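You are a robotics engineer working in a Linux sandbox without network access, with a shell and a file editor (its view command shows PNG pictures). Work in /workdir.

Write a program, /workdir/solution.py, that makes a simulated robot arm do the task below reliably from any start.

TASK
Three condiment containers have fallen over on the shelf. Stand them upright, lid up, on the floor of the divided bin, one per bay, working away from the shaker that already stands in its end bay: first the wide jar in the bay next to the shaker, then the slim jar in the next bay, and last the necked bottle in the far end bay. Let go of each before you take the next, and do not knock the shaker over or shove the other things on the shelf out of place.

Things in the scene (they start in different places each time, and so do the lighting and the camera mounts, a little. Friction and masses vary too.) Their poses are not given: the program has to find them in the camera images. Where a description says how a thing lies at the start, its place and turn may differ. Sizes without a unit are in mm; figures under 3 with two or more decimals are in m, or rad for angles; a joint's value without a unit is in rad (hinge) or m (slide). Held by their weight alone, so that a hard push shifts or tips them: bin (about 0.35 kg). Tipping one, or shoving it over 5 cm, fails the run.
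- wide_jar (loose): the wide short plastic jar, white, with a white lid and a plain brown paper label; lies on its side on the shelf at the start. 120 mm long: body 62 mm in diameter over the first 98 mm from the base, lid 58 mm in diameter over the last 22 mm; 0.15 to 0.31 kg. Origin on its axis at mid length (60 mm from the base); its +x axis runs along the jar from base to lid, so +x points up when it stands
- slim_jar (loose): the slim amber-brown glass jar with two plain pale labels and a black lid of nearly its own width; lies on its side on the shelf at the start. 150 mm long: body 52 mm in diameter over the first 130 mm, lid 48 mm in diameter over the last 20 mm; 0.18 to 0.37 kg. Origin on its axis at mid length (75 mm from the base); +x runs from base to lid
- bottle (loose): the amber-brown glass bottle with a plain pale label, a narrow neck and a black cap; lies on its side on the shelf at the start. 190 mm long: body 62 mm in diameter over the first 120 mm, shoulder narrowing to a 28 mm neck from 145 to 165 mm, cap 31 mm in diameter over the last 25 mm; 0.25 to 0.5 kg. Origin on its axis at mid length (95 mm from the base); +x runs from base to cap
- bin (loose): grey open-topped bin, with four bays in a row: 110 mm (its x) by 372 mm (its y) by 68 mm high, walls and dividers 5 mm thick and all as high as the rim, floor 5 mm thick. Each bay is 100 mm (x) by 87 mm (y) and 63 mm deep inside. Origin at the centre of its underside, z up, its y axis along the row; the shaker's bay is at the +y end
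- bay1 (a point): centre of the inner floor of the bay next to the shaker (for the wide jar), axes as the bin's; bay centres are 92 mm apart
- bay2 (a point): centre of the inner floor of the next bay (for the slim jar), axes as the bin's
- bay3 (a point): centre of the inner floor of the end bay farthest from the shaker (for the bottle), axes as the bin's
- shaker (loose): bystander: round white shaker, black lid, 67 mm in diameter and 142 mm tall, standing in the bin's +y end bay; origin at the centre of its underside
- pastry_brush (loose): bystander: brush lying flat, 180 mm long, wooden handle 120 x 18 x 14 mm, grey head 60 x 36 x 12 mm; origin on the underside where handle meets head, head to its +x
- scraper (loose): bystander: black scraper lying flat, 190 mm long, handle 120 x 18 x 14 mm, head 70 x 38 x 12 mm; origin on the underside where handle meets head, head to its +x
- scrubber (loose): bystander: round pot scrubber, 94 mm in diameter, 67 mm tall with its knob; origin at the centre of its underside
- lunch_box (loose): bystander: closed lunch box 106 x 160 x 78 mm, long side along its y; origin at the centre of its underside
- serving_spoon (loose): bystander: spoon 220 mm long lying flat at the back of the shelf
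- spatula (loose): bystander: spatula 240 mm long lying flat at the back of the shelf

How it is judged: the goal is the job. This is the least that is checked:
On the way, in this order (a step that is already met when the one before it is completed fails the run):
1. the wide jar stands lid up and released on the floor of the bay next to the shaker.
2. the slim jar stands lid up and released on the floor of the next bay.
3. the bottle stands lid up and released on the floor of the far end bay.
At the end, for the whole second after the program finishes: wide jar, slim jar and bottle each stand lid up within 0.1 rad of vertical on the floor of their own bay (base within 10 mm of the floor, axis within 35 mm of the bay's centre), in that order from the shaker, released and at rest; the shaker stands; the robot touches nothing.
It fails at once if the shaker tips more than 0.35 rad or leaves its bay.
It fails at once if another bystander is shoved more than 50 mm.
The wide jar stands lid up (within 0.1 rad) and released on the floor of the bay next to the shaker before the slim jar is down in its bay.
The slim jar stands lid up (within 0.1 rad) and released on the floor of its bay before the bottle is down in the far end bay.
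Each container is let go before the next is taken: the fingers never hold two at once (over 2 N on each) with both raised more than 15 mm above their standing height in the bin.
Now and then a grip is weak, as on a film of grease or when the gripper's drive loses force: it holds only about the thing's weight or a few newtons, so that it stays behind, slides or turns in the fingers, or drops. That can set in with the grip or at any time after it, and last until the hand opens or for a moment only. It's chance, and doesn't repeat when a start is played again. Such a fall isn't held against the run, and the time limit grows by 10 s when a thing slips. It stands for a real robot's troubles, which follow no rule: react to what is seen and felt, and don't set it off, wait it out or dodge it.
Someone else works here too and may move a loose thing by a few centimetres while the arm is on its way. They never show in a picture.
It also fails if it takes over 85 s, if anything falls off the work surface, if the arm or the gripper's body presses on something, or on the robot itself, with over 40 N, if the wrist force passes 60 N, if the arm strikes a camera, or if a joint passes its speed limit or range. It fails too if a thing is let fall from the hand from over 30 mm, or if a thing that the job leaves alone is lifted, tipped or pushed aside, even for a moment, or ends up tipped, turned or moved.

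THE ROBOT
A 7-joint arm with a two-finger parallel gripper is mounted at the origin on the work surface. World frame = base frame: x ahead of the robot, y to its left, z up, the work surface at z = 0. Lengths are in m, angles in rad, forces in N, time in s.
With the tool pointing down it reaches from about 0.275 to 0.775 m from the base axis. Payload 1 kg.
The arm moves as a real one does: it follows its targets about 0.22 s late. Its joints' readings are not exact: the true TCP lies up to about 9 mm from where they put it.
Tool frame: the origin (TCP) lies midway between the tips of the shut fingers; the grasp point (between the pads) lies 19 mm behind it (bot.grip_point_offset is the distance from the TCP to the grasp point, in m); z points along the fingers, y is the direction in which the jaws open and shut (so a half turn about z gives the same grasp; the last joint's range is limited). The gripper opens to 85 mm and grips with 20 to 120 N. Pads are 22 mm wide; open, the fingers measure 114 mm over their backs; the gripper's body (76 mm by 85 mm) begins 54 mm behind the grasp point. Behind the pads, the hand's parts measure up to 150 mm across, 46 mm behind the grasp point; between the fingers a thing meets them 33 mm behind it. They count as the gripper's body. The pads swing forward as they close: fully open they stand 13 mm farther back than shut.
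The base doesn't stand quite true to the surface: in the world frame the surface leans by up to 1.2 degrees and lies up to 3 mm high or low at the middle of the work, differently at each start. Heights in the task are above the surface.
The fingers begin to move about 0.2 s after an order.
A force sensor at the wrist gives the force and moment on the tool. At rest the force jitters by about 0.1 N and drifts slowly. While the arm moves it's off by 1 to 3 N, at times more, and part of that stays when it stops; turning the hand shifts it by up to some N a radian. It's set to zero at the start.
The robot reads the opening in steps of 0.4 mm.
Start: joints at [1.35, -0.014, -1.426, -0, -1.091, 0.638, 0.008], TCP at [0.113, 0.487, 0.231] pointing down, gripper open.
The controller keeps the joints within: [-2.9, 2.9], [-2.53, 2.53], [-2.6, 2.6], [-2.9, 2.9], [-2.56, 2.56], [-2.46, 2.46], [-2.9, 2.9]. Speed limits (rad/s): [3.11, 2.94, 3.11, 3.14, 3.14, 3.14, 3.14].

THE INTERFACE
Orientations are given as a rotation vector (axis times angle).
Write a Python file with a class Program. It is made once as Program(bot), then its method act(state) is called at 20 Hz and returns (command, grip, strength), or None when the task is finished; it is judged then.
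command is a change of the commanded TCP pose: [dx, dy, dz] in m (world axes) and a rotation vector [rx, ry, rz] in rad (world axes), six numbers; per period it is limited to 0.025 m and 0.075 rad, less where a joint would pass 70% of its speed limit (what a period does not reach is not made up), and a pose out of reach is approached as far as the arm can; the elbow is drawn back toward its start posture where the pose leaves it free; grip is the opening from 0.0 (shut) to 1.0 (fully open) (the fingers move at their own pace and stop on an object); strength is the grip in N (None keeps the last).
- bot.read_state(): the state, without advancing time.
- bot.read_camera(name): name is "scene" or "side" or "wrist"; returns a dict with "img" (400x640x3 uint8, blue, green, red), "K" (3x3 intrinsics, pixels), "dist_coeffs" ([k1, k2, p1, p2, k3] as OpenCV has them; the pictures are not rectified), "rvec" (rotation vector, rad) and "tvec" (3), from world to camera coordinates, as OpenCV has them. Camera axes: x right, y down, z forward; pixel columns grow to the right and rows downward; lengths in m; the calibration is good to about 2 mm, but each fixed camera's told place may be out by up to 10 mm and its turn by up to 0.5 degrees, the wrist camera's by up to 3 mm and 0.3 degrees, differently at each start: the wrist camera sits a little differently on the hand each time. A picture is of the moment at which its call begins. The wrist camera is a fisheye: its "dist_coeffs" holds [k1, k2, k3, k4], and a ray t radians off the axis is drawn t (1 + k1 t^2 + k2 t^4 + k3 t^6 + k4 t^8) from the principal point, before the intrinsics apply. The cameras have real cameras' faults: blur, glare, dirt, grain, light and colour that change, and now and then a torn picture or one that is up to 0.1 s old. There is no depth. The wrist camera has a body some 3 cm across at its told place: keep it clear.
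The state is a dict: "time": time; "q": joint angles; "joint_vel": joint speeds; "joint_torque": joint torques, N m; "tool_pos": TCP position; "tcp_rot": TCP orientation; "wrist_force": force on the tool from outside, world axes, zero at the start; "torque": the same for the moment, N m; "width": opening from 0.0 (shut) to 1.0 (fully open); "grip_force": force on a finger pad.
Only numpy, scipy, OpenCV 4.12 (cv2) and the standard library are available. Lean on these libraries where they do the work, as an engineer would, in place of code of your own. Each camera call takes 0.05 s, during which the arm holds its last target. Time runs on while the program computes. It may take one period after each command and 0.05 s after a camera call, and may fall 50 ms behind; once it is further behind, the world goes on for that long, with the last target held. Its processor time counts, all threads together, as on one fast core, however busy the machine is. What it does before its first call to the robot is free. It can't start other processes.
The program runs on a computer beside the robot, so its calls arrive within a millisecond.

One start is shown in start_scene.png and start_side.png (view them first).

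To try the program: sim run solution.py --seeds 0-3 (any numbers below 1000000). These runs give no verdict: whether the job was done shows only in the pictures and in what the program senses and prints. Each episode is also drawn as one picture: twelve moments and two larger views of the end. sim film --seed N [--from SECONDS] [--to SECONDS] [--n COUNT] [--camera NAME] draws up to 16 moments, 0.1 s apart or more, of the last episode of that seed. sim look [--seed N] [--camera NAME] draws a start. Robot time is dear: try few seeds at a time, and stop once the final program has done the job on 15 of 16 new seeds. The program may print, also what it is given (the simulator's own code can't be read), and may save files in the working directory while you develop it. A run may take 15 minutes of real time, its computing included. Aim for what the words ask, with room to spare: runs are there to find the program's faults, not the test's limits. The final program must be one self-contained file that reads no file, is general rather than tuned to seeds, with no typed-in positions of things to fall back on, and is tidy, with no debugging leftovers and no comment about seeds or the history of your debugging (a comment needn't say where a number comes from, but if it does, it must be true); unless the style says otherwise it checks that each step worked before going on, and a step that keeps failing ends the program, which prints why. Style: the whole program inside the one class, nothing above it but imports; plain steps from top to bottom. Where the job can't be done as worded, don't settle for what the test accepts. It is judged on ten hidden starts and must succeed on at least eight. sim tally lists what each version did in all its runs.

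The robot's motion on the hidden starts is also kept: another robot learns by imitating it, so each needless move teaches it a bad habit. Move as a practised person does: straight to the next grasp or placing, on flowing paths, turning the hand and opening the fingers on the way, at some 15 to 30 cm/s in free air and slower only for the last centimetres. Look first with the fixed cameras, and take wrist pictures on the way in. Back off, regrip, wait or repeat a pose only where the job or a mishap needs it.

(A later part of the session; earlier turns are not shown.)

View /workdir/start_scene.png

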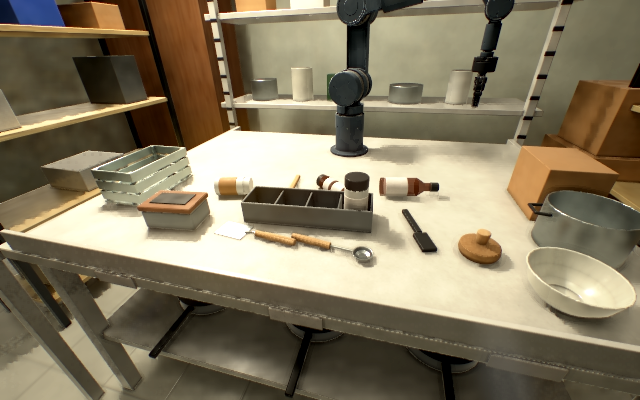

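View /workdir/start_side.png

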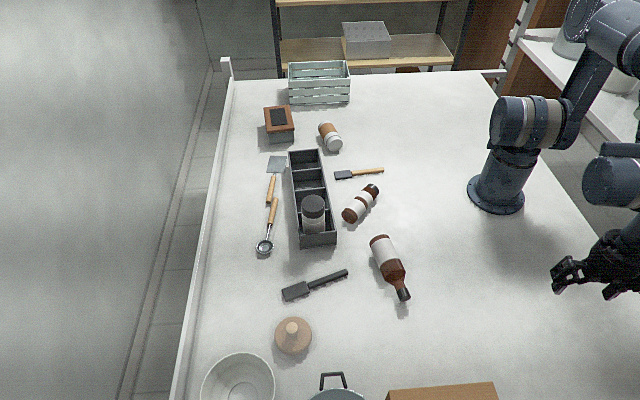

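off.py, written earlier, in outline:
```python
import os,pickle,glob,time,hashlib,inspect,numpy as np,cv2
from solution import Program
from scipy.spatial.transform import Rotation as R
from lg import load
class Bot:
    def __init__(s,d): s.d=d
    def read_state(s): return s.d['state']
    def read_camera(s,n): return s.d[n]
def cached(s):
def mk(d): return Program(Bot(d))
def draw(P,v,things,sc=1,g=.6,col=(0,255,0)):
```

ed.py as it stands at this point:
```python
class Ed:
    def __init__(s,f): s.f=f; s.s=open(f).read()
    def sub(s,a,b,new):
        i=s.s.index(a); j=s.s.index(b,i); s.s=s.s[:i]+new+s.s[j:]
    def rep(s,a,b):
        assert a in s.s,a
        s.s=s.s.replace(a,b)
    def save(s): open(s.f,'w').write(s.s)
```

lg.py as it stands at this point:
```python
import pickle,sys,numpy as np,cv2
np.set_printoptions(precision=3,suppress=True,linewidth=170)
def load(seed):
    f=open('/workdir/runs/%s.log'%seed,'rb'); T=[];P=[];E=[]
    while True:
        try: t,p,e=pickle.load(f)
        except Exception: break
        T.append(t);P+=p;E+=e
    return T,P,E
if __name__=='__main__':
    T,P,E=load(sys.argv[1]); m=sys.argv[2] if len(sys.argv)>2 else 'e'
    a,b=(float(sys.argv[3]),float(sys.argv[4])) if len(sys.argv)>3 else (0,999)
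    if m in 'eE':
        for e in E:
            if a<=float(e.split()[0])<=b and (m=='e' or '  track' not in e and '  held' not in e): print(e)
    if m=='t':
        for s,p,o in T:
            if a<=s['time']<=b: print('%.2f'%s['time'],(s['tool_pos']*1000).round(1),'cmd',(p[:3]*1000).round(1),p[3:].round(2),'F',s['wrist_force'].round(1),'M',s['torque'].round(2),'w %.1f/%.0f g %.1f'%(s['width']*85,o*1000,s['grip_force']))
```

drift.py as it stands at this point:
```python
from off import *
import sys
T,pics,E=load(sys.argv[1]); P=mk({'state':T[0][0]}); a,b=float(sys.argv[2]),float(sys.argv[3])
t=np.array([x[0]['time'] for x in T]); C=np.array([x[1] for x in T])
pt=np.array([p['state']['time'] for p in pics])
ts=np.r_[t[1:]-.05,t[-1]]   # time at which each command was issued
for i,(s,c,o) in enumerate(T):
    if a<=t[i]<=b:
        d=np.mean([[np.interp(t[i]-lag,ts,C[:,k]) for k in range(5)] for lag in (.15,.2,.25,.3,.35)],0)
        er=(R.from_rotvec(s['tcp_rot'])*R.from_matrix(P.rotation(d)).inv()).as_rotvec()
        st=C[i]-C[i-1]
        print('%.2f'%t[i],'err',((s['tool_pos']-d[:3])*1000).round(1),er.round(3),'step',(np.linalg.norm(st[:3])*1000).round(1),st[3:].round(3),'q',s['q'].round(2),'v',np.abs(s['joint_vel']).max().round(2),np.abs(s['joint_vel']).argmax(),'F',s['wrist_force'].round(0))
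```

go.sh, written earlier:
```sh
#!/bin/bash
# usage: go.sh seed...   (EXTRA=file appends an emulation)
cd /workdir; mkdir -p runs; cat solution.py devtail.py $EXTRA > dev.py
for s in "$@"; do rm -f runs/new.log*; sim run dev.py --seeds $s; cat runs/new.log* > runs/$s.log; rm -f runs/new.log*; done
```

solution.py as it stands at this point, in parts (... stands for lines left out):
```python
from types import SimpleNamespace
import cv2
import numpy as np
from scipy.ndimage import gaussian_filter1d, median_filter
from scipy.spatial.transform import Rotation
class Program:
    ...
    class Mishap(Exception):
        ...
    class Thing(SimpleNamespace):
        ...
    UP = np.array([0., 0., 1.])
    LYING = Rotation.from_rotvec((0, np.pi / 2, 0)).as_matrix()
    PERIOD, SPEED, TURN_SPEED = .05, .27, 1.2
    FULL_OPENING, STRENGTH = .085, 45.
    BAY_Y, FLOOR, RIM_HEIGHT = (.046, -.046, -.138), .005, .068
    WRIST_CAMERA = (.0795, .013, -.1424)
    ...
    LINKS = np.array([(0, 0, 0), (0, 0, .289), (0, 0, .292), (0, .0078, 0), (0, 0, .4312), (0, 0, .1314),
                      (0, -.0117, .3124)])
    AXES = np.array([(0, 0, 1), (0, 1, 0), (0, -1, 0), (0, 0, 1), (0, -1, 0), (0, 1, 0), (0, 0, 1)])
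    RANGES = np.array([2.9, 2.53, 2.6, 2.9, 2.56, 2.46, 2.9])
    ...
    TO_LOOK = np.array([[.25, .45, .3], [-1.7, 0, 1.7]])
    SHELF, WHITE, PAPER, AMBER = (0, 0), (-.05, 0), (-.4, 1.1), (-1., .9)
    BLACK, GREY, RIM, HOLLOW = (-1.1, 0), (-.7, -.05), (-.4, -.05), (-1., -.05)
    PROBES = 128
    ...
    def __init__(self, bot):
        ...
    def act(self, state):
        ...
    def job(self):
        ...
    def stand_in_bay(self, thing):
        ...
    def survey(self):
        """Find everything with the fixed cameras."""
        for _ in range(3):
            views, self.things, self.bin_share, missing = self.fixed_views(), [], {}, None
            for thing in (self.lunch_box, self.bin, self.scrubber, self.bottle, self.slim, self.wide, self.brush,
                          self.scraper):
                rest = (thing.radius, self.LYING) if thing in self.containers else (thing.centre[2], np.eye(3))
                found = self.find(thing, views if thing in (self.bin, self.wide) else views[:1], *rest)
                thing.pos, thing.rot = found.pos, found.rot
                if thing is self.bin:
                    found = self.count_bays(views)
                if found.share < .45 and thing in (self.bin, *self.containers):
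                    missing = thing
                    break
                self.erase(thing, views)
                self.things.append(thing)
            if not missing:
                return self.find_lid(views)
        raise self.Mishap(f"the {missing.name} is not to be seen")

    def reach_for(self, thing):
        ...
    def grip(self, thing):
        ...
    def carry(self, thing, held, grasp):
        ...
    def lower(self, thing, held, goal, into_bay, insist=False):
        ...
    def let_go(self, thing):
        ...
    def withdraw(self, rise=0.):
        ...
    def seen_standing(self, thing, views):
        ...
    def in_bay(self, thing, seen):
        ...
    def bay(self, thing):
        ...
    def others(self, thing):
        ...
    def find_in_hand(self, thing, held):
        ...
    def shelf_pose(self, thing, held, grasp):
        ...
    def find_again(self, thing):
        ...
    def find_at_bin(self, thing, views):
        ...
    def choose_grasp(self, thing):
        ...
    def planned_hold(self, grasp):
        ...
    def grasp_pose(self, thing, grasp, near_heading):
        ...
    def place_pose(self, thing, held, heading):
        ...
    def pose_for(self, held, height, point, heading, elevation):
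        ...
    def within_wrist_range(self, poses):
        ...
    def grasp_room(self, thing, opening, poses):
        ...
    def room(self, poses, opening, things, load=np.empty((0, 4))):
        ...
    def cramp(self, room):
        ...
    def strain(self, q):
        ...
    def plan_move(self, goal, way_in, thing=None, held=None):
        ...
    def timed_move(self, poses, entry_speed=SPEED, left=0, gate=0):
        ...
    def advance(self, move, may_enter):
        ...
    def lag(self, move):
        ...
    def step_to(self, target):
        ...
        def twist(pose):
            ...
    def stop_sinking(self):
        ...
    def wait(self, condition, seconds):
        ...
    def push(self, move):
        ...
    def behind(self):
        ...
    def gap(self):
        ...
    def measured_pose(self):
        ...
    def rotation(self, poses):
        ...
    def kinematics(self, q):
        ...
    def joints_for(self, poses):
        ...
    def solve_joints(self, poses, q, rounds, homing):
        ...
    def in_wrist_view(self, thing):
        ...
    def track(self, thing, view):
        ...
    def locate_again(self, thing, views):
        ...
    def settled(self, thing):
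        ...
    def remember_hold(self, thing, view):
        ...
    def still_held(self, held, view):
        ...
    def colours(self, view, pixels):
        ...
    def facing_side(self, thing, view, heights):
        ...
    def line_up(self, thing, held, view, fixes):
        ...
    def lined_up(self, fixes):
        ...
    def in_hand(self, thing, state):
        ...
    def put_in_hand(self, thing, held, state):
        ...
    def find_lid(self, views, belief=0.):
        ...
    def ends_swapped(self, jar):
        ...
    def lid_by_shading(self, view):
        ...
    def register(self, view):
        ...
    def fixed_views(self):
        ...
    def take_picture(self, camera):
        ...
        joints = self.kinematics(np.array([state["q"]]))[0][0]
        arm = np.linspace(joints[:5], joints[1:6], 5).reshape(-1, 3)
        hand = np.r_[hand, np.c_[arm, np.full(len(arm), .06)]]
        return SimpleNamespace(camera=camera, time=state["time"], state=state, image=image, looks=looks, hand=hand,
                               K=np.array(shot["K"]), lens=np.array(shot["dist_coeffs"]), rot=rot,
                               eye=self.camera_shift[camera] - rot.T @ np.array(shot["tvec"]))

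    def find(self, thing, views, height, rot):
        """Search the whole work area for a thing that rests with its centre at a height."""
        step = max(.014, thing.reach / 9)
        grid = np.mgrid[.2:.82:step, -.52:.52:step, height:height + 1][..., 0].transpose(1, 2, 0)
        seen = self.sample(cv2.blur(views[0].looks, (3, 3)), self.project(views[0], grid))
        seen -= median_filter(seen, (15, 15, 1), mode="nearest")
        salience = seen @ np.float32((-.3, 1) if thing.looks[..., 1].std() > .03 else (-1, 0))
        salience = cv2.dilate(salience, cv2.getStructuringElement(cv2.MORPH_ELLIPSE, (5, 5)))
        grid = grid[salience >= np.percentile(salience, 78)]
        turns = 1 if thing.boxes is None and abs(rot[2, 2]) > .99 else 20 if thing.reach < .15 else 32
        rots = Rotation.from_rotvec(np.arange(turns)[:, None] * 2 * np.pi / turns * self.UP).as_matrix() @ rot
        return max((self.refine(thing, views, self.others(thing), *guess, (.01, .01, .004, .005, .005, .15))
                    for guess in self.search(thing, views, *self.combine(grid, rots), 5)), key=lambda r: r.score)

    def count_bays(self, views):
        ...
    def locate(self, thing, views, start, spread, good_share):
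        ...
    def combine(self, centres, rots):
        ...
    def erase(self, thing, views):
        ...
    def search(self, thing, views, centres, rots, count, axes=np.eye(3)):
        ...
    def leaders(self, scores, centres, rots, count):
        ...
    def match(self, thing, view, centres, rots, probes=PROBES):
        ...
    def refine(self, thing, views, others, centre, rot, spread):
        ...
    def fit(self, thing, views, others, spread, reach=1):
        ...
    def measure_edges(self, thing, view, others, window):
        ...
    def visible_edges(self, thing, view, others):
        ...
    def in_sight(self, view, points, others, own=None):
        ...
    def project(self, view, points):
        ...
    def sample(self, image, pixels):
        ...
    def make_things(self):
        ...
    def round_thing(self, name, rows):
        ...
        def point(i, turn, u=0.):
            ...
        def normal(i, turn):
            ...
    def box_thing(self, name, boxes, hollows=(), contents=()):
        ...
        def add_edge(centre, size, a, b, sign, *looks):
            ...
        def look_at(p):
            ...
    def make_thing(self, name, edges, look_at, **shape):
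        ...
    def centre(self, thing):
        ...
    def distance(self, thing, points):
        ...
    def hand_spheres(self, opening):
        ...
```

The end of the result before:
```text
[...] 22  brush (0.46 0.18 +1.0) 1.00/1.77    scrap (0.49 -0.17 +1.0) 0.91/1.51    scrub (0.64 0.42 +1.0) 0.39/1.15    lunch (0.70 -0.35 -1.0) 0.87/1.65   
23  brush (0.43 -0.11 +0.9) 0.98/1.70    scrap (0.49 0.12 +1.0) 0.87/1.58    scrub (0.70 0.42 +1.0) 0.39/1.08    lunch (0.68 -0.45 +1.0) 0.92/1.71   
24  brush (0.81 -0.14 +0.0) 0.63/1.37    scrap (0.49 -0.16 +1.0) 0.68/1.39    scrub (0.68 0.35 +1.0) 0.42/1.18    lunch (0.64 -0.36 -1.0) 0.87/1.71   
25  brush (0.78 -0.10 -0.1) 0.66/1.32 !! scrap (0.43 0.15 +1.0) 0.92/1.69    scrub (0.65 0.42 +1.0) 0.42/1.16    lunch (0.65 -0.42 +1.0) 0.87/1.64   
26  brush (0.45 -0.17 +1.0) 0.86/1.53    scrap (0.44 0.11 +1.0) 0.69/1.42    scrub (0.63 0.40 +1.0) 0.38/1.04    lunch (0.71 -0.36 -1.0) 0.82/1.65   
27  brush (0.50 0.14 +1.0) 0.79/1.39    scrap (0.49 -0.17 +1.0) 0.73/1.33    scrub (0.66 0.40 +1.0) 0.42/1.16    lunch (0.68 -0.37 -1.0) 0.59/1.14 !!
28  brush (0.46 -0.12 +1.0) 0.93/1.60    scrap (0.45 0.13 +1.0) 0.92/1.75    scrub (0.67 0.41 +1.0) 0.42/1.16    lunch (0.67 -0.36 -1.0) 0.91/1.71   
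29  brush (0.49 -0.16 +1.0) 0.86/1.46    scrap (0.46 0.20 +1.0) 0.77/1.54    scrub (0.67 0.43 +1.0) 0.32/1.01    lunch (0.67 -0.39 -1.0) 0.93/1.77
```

```bash
cd /workdir && export OMP_NUM_THREADS=1 OPENBLAS_NUM_THREADS=1 && python - <<'E'
from off import *
ims=[]
for sd in (25,12,13):
    P=mk(pickle.load(open('data/s_%02d.pkl'%sd,'rb'))); o=P.refine
    def rf(t,*a):
        r=o(t,*a)
        if t in (P.brush,P.scraper): print(sd,t.name,r.pos,r.rot[:2,0],round(r.share,2),round(r.score,2))
        return r
    P.refine=rf; P.survey(); v=P.take_picture('side'); ims.append(draw(P,v,P.things,3)[450:1150,700:1340])
cv2.imwrite('m.png',np.hstack(ims))
E
```

View /workdir/m.png

```text
25 brush [0.799 0.17  0.   ] [-0.266  0.964] 0.61 1.25
25 brush [ 0.775 -0.102 -0.   ] [-0.11  -0.994] 0.62 1.2
25 brush [ 0.513 -0.163 -0.001] [ 0.991 -0.135] 0.72 1.22
25 brush [ 0.787  0.013 -0.001] [0.089 0.996] 0.62 1.14
25 scraper [ 0.427  0.153 -0.   ] [ 0.951 -0.309] 0.9 1.73
12 brush [ 0.475  0.129 -0.   ] [ 1.    -0.021] 0.82 1.53
12 scraper [ 0.502 -0.153  0.   ] [ 0.959 -0.283] 0.52 1.16
12 scraper [ 0.481 -0.152  0.001] [-0.993  0.118] 0.56 1.21
12 scraper [ 0.451 -0.143  0.   ] [-0.989  0.151] 0.35 0.97
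12 scraper [ 0.506 -0.017  0.   ] [ 0.979 -0.202] 0.4 0.91
12 scraper [ 0.514 -0.154  0.   ] [-0.998  0.068] 0.23 0.79
13 brush [ 0.474  0.187 -0.   ] [0.951 0.31 ] 0.98 1.8
13 brush [ 0.789 -0.151  0.   ] [ 0.094 -0.996] 0.6 1.31
13 scraper [ 0.49 -0.19 -0.  ] [ 0.98  -0.199] 0.92 1.54
13 scraper [ 0.523 -0.199 -0.   ] [ 0.965 -0.263] 0.55 1.07
```

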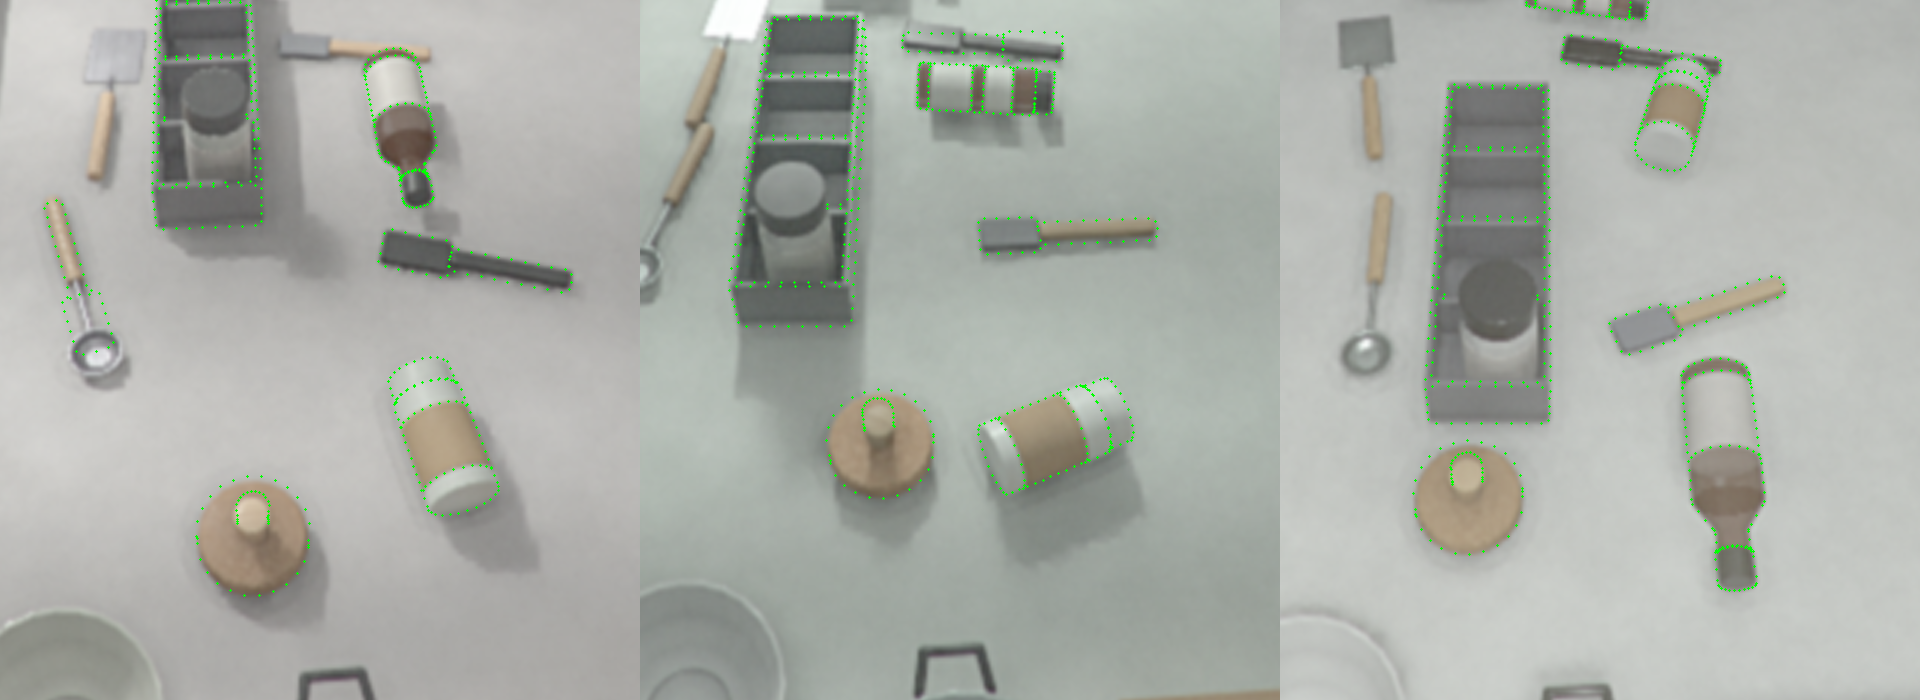

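```bash
cd /workdir && export OMP_NUM_THREADS=1 OPENBLAS_NUM_THREADS=1 && cat > e7.py <<'E'
from ed import Ed
e=Ed('solution.py')
e.rep('''                found = self.find(thing, views if thing in (self.bin, self.wide) else views[:1], *rest)
''','''                before_spoons = (self.bin.pos[0],) if thing in (self.brush, self.scraper) else ()
                found = self.find(thing, views if thing in (self.bin, self.wide) else views[:1], *rest, *before_spoons)
''')
e.rep('def find(self, thing, views, height, rot):','def find(self, thing, views, height, rot, farthest=.82):')
e.rep('np.mgrid[.2:.82:step,','np.mgrid[.2:farthest:step,')
e.save()
E
python e7.py; cat > speed.py <<'E'
from off import *
import sys
rows=[]
for sd in sys.argv[1:]:
    T,pics,E=load(sd); t=np.array([x[0]['time'] for x in T]); p=np.array([x[0]['tool_pos'] for x in T]); r=R.from_rotvec([x[0]['tcp_rot'] for x in T])
    v=np.linalg.norm(np.diff(p,axis=0),axis=1)/np.diff(t); w=(r[1:]*r[:-1].inv()).magnitude()/np.diff(t)
    im=np.full((260,1900,3),255,np.uint8); X=t[1:]*45
    for y in (0,.15,.3): cv2.line(im,(0,int(250-y*700)),(1600,int(250-y*700)),(200,200,200))
    for y,c in ((v*700,(0,0,255)),(w*100,(255,0,0)),(p[1:,2]*700,(0,150,0)),(np.array([x[0]['width'] for x in T[1:]])*40,(0,0,0))): cv2.polylines(im,[np.int32(np.c_[X,250-y])],False,c,1)
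    cv2.polylines(im,[np.int32(np.c_[1750-p[:,1]*280,250-p[:,0]*280])],False,(0,0,0),1); cv2.circle(im,(1750,250),10,(0,0,0))
    cv2.putText(im,sd,(3,15),0,.5,(0,0,0)); rows.append(im)
cv2.imwrite('m.png',np.vstack(rows))
E
./go.sh 15 16 17 18; python speed.py 10 15 16 17 18
```

View /workdir/m.png

```text
seed 15: ran (35.85 s, 0.9 s of it while the program computed)
  peaks (forces smoothed over 0.04 s; joint_speed as a share of its limit): {'wrist_N': 28.79, 'joint_speed': 0.51}
  printed:
    At 27.4 s: the bottle is not seen over its bay.
    At 29.8 s: the bottle is not seen over its bay.
    All three stand in their bays.
seed 15 drawn, picture: /workdir/pics/film_51_15.png
1 run
seed 16: ran (33.26 s, 0.56 s of it while the program computed)
  peaks (forces smoothed over 0.04 s; joint_speed as a share of its limit): {'wrist_N': 17.88, 'joint_speed': 0.45}; upsets: ['wide_jar was moved 20 mm at 1.6 s']
  printed:
    At 26.6 s: the bottle slipped.
    All three stand in their bays.
seed 16 drawn, picture: /workdir/pics/film_52_16.png
1 run
seed 17: ran (30.86 s, 0.71 s of it while the program computed)
  peaks (forces smoothed over 0.04 s; joint_speed as a share of its limit): {'wrist_N': 26.27, 'joint_speed': 0.39}
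  printed:
    At 7.4 s: the wide jar slipped.
    At 15.8 s: the slim jar slipped.
    At 25.0 s: the bottle slipped.
    All three stand in their bays.
seed 17 drawn, picture: /workdir/pics/film_53_17.png
1 run
seed 18: ran (28.38 s, 0.68 s of it while the program computed)
  peaks (forces smoothed over 0.04 s; joint_speed as a share of its limit): {'wrist_N': 20.94, 'joint_speed': 0.43}; upsets: ['wide_jar was moved 35 mm at 2.3 s']
  printed:
    All three stand in their bays.
seed 18 drawn, picture: /workdir/pics/film_54_18.png
1 run
```

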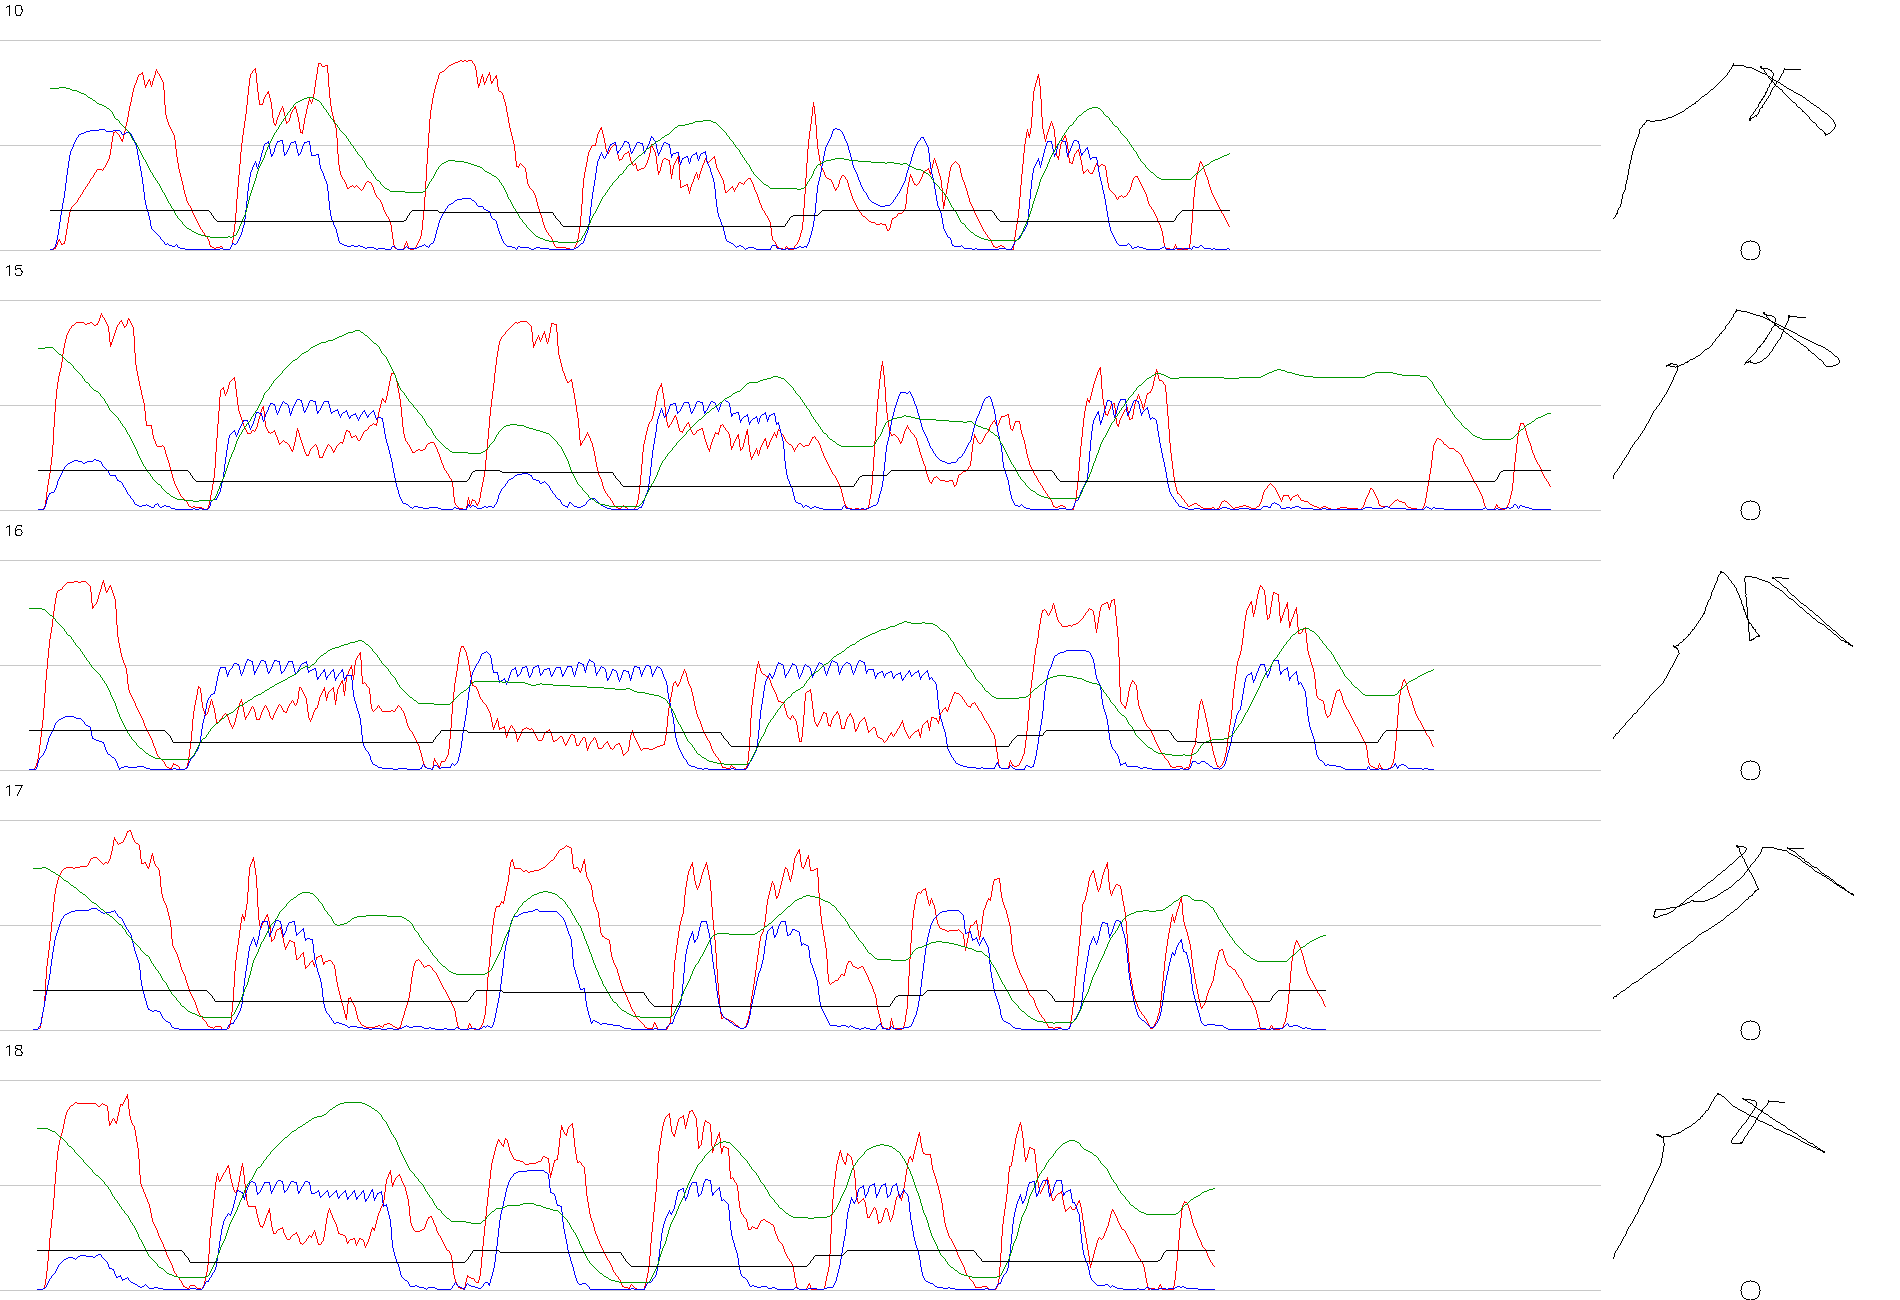

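```bash
cd /workdir && export OMP_NUM_THREADS=1 OPENBLAS_NUM_THREADS=1 && python lg.py 15 e 23 32 | grep -v track | cut -c1-150; python lg.py 16 e 25.5 28| grep -v track; python lg.py 17 e | grep -E "DOUBT|held [0-9]|INHAND|GRIPPED"; python drift.py 15 19 22.5 | awk 'NR%3==0'
```

```bash
cd /workdir && export OMP_NUM_THREADS=1 OPENBLAS_NUM_THREADS=1 && cat > dbt.py <<'E'
from off import *
import sys
ims=[]
for sd in sys.argv[1:]:
    T,pics,E=load(sd); W=[p for p in pics if p['cam']=='wrist']; near=lambda t:min(W,key=lambda p:abs(p['state']['time']-t))
    g=None; n=0
    for e in E:
        if 'GRIPPED' in e: g=near(float(e.split()[0])); n=0
        if 'DOUBT' in e:
            n+=1
            if n==2:
                for p in (g,near(float(e.split()[0]))):
                    im=cv2.resize(np.uint8(255*(p['shot']['img'][50:380,180:420]/255)**.7),None,fx=1.6,fy=1.6); cv2.putText(im,sd+' %.2f'%p['state']['time'],(3,20),0,.6,(0,255,255),2); ims.append(im)
while len(ims)%4: ims.append(ims[0]*0)
cv2.imwrite('m.png',np.vstack([np.hstack(ims[i:i+4]) for i in range(0,len(ims),4)]))
E
python dbt.py 16 17
```

View /workdir/m.png

```text
23.16 CLOSE
23.56 GRIPPED 0.06 47.177 [91.1 -0.  40.7] [-0.849 -0.    -0.529]
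23.56 MOVE [ 0.692 -0.142  0.096 -1.655  1.014] T 3.35 gate 2.001 top 0.195 cpu 0.056
24.01   held 0
24.31   held 0
24.61   held 0
24.91   held 4
25.21   held line scene [0.8, 0.69] miss [-2.   0.1 -2.2] [ 0.005 -0.008  0.005] bin [701.8 -18.5  -6. ] 0.081 ms 32
25.41   held line side [0.58, 0.75] miss [-3.8 -0.4 -1.3] [ 0.017  0.005 -0.002] bin [705.3 -17.   -4.1] 0.088 ms 40
25.61   held line scene [0.8, 0.73] miss [-2.3 -2.  -1.3] [ 0.007 -0.008  0.002] bin [705.4 -15.9  -3.3] 0.083 ms 32
25.81   held line side [0.54, 0.4, 0.26, 0.35] miss [-0.4 -9.1 -2. ] [-0.015 -0.004  0.   ] bin [705.4 -15.9  -3.3] 0.089 ms 84
26.01   held 5
26.21   held line scene [0.77, 0.69] miss [ 0.  -0.3  0. ] [ 0.007 -0.017 -0.   ] bin [705.4 -15.2  -2.7] 0.084 ms 36
26.41   held line side [0.52, 0.42, 0.28, 0.34] miss [  5.2 -39.3  -1. ] [ 0.009  0.004 -0.   ] bin [705.4 -15.2  -2.7] 0.09 ms 76
26.61   held line scene [0.77, 0.69] miss [0.2 0.3 0.5] [ 0.005 -0.015 -0.   ] bin [705.4 -15.1  -2.6] 0.085 ms 28
26.81   held line side [0.52, 0.42, 0.36, 0.32] miss [  5.6 -40.6  -2.2] [ 0.007  0.004 -0.   ] bin [705.4 -15.1  -2.6] 0.089 ms 84
27.01   held 5
27.21   held line scene [0.75, 0.7] miss [0.4 0.5 0.7] [ 0.006 -0.019 -0.   ] bin [705.4 -15.1  -2.6] 0.085 ms 40
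27.41   held line side [0.52, 0.4, 0.31, 0.31] miss [ 18.5 -35.6   0.8] [-0.001 -0.004 -0.   ] bin [705.4 -15.1  -2.6] 0.09 ms 88
27.66 INHAND [91.1 -0.  40.7] [-0.849 -0.    -0.529] -> [91.3 -0.  40.8] [-0.844 -0.    -0.536] [0.62, 0.59, 0.5, 0.23, 0.61, 0.34, 0.32]
27.66 MOVE [ 0.694 -0.138  0.101 -1.655  1.005] T 1.8 gate 0.462 top 0.202 cpu 0.048
28.13   held line scene [0.75, 0.67] miss [-0.3  0.4  0.6] [ 0.006 -0.014 -0.   ] bin [705.8 -15.1  -3.1] 0.085 ms 44
28.33   held line side [0.52, 0.43, 0.34, 0.46] miss [2.3 4.5 3. ] [ 0.011  0.001 -0.   ] bin [703.1 -16.6  -4.2] 0.09 ms 88
28.53   held line scene [0.75, 0.66] miss [-1.3 -0.1 -0.1] [ 0.009 -0.014 -0.   ] bin [703.1 -16.9  -4.3] 0.085 ms 36
28.73   held line side [0.54, 0.4, 0.39, 0.23] miss [ 14.4 -32.5  -0.6] [-0.001 -0.005 -0.   ] bin [703.1 -16.9  -4.3] 0.09 ms 84
28.93   held 0
29.13   held line scene [0.75, 0.7] miss [-0.3  0.1 -0.3] [ 0.006 -0.013 -0.   ] bin [703.1 -16.9  -4.3] 0.085 ms 40
29.33   held line side [0.53, 0.44, 0.42, 0.3] miss [  3.2 -37.1  -1.2] [ 0.007  0.002 -0.   ] bin [703.1 -16.9  -4.3] 0.09 ms 96
29.53   held line scene [0.75, 0.68] miss [ 0.   0.2 -0. ] [ 0.005 -0.013 -0.   ] bin [703.1 -16.9  -4. ] 0.085 ms 24
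29.73   held line side [0.53, 0.4, 0.32, 0.29] miss [  3.6 -39.1  -2.3] [ 0.007  0.004 -0.   ] bin [703.1 -16.9  -4. ] 0.09 ms 56
30.03 INHAND [91.3 -0.  40.8] [-0.844 -0.    -0.536] -> [91.  -0.  40.8] [-0.845 -0.    -0.535] [0.61, 0.63, 0.52, 0.23, 0.6, 0.3, 0.31]
30.03 MOVE [ 0.692 -0.14   0.099 -1.655  1.006] T 1.8 gate 0.457 top 0.202 cpu 0.032
30.50   held line scene [0.75, 0.67] miss [-0.5  0.1  0. ] [ 0.008 -0.015 -0.   ] bin [703.2 -16.9  -4.2] 0.085 ms 44
30.70   held line side [0.53, 0.41, 0.4, 0.32] miss [  3.8 -39.7  -1.8] [ 0.008  0.004 -0.   ] bin [703.2 -16.9  -4.2] 0.089 ms 84
30.90   held line scene [0.76, 0.69] miss [-0.9 -0.4 -0.6] [ 0.01  -0.013 -0.   ] bin [703.  -16.7  -4.1] 0.084 ms 32
31.10   held line side [0.52, 0.4, 0.33, 0.31] miss [  3.4 -38.3  -1.6] [ 0.009  0.005 -0.   ] bin [703.  -16.7  -4.1] 0.089 ms 88
31.30   held 0
31.50   held line scene [0.75, 0.69] miss [-0.7  0.2 -0.6] [ 0.009 -0.015 -0.   ] bin [703.  -16.9  -3.9] 0.084 ms 36
31.70   held line side [0.52, 0.41, 0.4, 0.32] miss [  3.  -40.4  -3. ] [ 0.01   0.006 -0.   ] bin [703.  -16.9  -3.9] 0.089 ms 48
25.76 CLOSE
26.16 GRIPPED 0.06 47.614 [89.7 -0.  36. ] [-0.852 -0.    -0.524]
26.16 MOVE [ 0.687 -0.078  0.102 -1.604  1.019] T 3.35 gate 1.999 top 0.201 cpu 0.048
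26.96 INHAND [89.7 -0.  36. ] [-0.852 -0.    -0.524] -> [88.5 -0.  39. ] [-0.853 -0.    -0.522] [0.69, 0.36, 0.5, 0.52, 0.71, 0.39, 0.26]
26.96 MOVE [ 0.687 -0.082  0.102 -1.604  1.022] T 3.15 gate 1.835 top 0.199 cpu 0.036
27.41   held 0
27.71   held 6
4.79 GRIPPED 0.06 48.594 [66.5 -0.  30.4] [-0.792 -0.    -0.61 ]
5.24   held 0
5.54   held 0
5.84   held 0
6.14   held 1
7.24 DOUBT 117
7.34 DOUBT 112
7.69 INHAND [66.5 -0.  30.4] [-0.792 -0.    -0.61 ] -> [67.6 -0.  29.1] [-0.802 -0.    -0.598] [0.69, 0.67, 0.43, 0.68]
8.94   held 5
14.54 GRIPPED 0.05 46.43 [86.4 -0.  35.1] [-0.856 -0.    -0.518]
14.99   held 0
15.29   held 2
15.59 DOUBT 47
15.69 DOUBT 239
16.29 INHAND [86.4 -0.  35.1] [-0.856 -0.    -0.518] -> [88.3  0.  32.6] [-0.889 -0.    -0.458] [0.75, 0.76, 0.32, 0.26, 0.77, 0.21, 0.26]
16.76   held 0
17.06   held 0
17.36   held 0
18.46   held 0
23.46 GRIPPED 0.06 48.134 [89.7 -0.  34.6] [-0.852 -0.    -0.524]
23.91   held 0
24.21   held 0
24.51   held 0
24.81 DOUBT 262
24.91 DOUBT 262
25.51 INHAND [89.7 -0.  34.6] [-0.852 -0.    -0.524] -> [89.  -0.  34.7] [-0.842 -0.    -0.539] [0.67, 0.7, 0.3, 0.22, 0.68, 0.32, 0.35]
26.76   held 0
19.11 err [ 0.5  0.9 -0.6] [ 0.004 -0.001 -0.   ] step 1.4 [-0.  0.] q [-0.54  0.73 -1.16  0.91 -0.82  0.68 -1.92] v 0.02 6 F [-0. -1.  1.]
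19.26 err [ 0.7  1.3 -0.9] [ 0.004 -0.    -0.001] step 7.3 [-0.  0.] q [-0.54  0.73 -1.16  0.91 -0.82  0.68 -1.92] v 0.01 6 F [-0. -1.  2.]
19.41 err [-0.6  3.1 -3.4] [ 0.005  0.004 -0.   ] step 9.5 [-0.014  0.002] q [-0.55  0.72 -1.16  0.9  -0.82  0.69 -1.91] v 0.11 0 F [1. 0. 1.]
19.56 err [-0.1  1.3 -1.8] [ 0.003  0.003 -0.004] step 5.1 [-0.05   0.008] q [-0.58  0.7  -1.16  0.9  -0.84  0.7  -1.91] v 0.27 1 F [-1. -0.  1.]
19.71 err [ 4.9 -1.3  2.6] [-0.005 -0.007 -0.013] step 5.0 [-0.059  0.01 ] q [-0.61  0.63 -1.22  0.89 -0.85  0.66 -1.88] v 0.8 2 F [ 0. -2.  3.]
19.86 err [ 4.4 -1.6  1.4] [-0.006 -0.001 -0.005] step 5.0 [-0.059  0.01 ] q [-0.62  0.48 -1.38  0.89 -0.87  0.55 -1.83] v 1.28 2 F [-1. -1.  2.]
20.01 err [ 3.4 -4.   2.6] [-0.004  0.003  0.005] step 5.0 [-0.059  0.01 ] q [-0.62  0.31 -1.58  0.89 -0.87  0.4  -1.73] v 1.26 2 F [-1. -3.  3.]
20.16 err [ 3.1 -2.1  4.6] [0.004 0.005 0.009] step 4.1 [-0.048  0.008] q [-0.59  0.14 -1.75  0.88 -0.87  0.25 -1.59] v 1.12 1 F [ 1. -1.  2.]
20.31 err [ 1.5 -1.3  2.8] [0.004 0.011 0.014] step 3.0 [-0.035  0.006] q [-0.53 -0.02 -1.9   0.82 -0.86  0.11 -1.39] v 1.37 6 F [ 1. -0.  2.]
20.46 err [ 0.3 -1.   1.8] [0.003 0.011 0.017] step 2.4 [-0.028  0.005] q [-0.46 -0.14 -1.99  0.72 -0.86 -0.   -1.17] v 1.48 6 F [-0. -1.  1.]
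20.61 err [ 0.  -1.7  1.7] [0.002 0.009 0.012] step 2.1 [-0.024  0.004] q [-0.38 -0.21 -2.04  0.6  -0.86 -0.09 -0.93] v 1.5 6 F [ 1. -2.  3.]
20.76 err [ 0.6 -2.8  2.2] [0.001 0.005 0.006] step 2.0 [-0.022  0.004] q [-0.31 -0.26 -2.06  0.46 -0.86 -0.15 -0.69] v 1.52 6 F [ 1. -3.  2.]
20.91 err [ 0.4 -2.7  2.1] [0.002 0.004 0.002] step 2.0 [-0.023  0.004] q [-0.22 -0.29 -2.07  0.3  -0.87 -0.19 -0.45] v 1.54 6 F [ 1. -3.  2.]
21.06 err [ 0.2 -2.6  2.1] [0.002 0.003 0.   ] step 2.3 [-0.025  0.004] q [-0.14 -0.31 -2.08  0.14 -0.88 -0.21 -0.21] v 1.56 6 F [ 1. -3.  2.]
21.21 err [ 0.7 -2.5  2.5] [ 0.003  0.001 -0.001] step 2.7 [-0.029  0.005] q [-0.05 -0.32 -2.09 -0.02 -0.88 -0.21  0.04] v 1.59 6 F [ 1. -4.  2.]
21.36 err [ 1.2 -2.   2.8] [ 0.005 -0.001 -0.   ] step 3.4 [-0.037  0.006] q [ 0.04 -0.33 -2.1  -0.18 -0.89 -0.19  0.29] v 1.6 6 F [-0. -3.  1.]
21.51 err [ 1.5 -1.4  4.5] [ 0.008 -0.003 -0.   ] step 4.6 [-0.048  0.008] q [ 0.13 -0.33 -2.1  -0.33 -0.9  -0.14  0.54] v 1.6 6 F [ 0. -3.  2.]
21.66 err [-0.5 -1.3  2.4] [0.01  0.    0.001] step 6.0 [-0.059  0.01 ] q [ 0.22 -0.31 -2.1  -0.45 -0.91 -0.07  0.8 ] v 1.58 6 F [ 0. -3.  1.]
21.81 err [-0.8 -1.4  1.2] [0.012 0.002 0.003] step 6.8 [-0.058  0.01 ] q [ 0.31 -0.27 -2.07 -0.54 -0.92  0.02  1.04] v 1.51 6 F [-0. -3.  1.]
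21.96 err [ 1.1 -1.3  2.3] [ 0.013 -0.002  0.01 ] step 8.8 [-0.038  0.006] q [ 0.38 -0.2  -2.01 -0.58 -0.94  0.13  1.26] v 1.32 6 F [-1. -3.  0.]
22.16 err [ 4.6 -2.   4.7] [ 0.008 -0.01   0.025] step 14.2 [-0.005  0.   ] q [ 0.45 -0.11 -1.94 -0.59 -0.96  0.24  1.5 ] v 0.9 6 F [-0. -5.  1.]
22.41 err [ 3.7 -3.6  7.7] [ 0.002 -0.008  0.015] step 5.5 [-0. -0.] q [ 0.48 -0.03 -1.92 -0.59 -0.95  0.28  1.65] v 0.3 6 F [ 1. -4.  2.]
```

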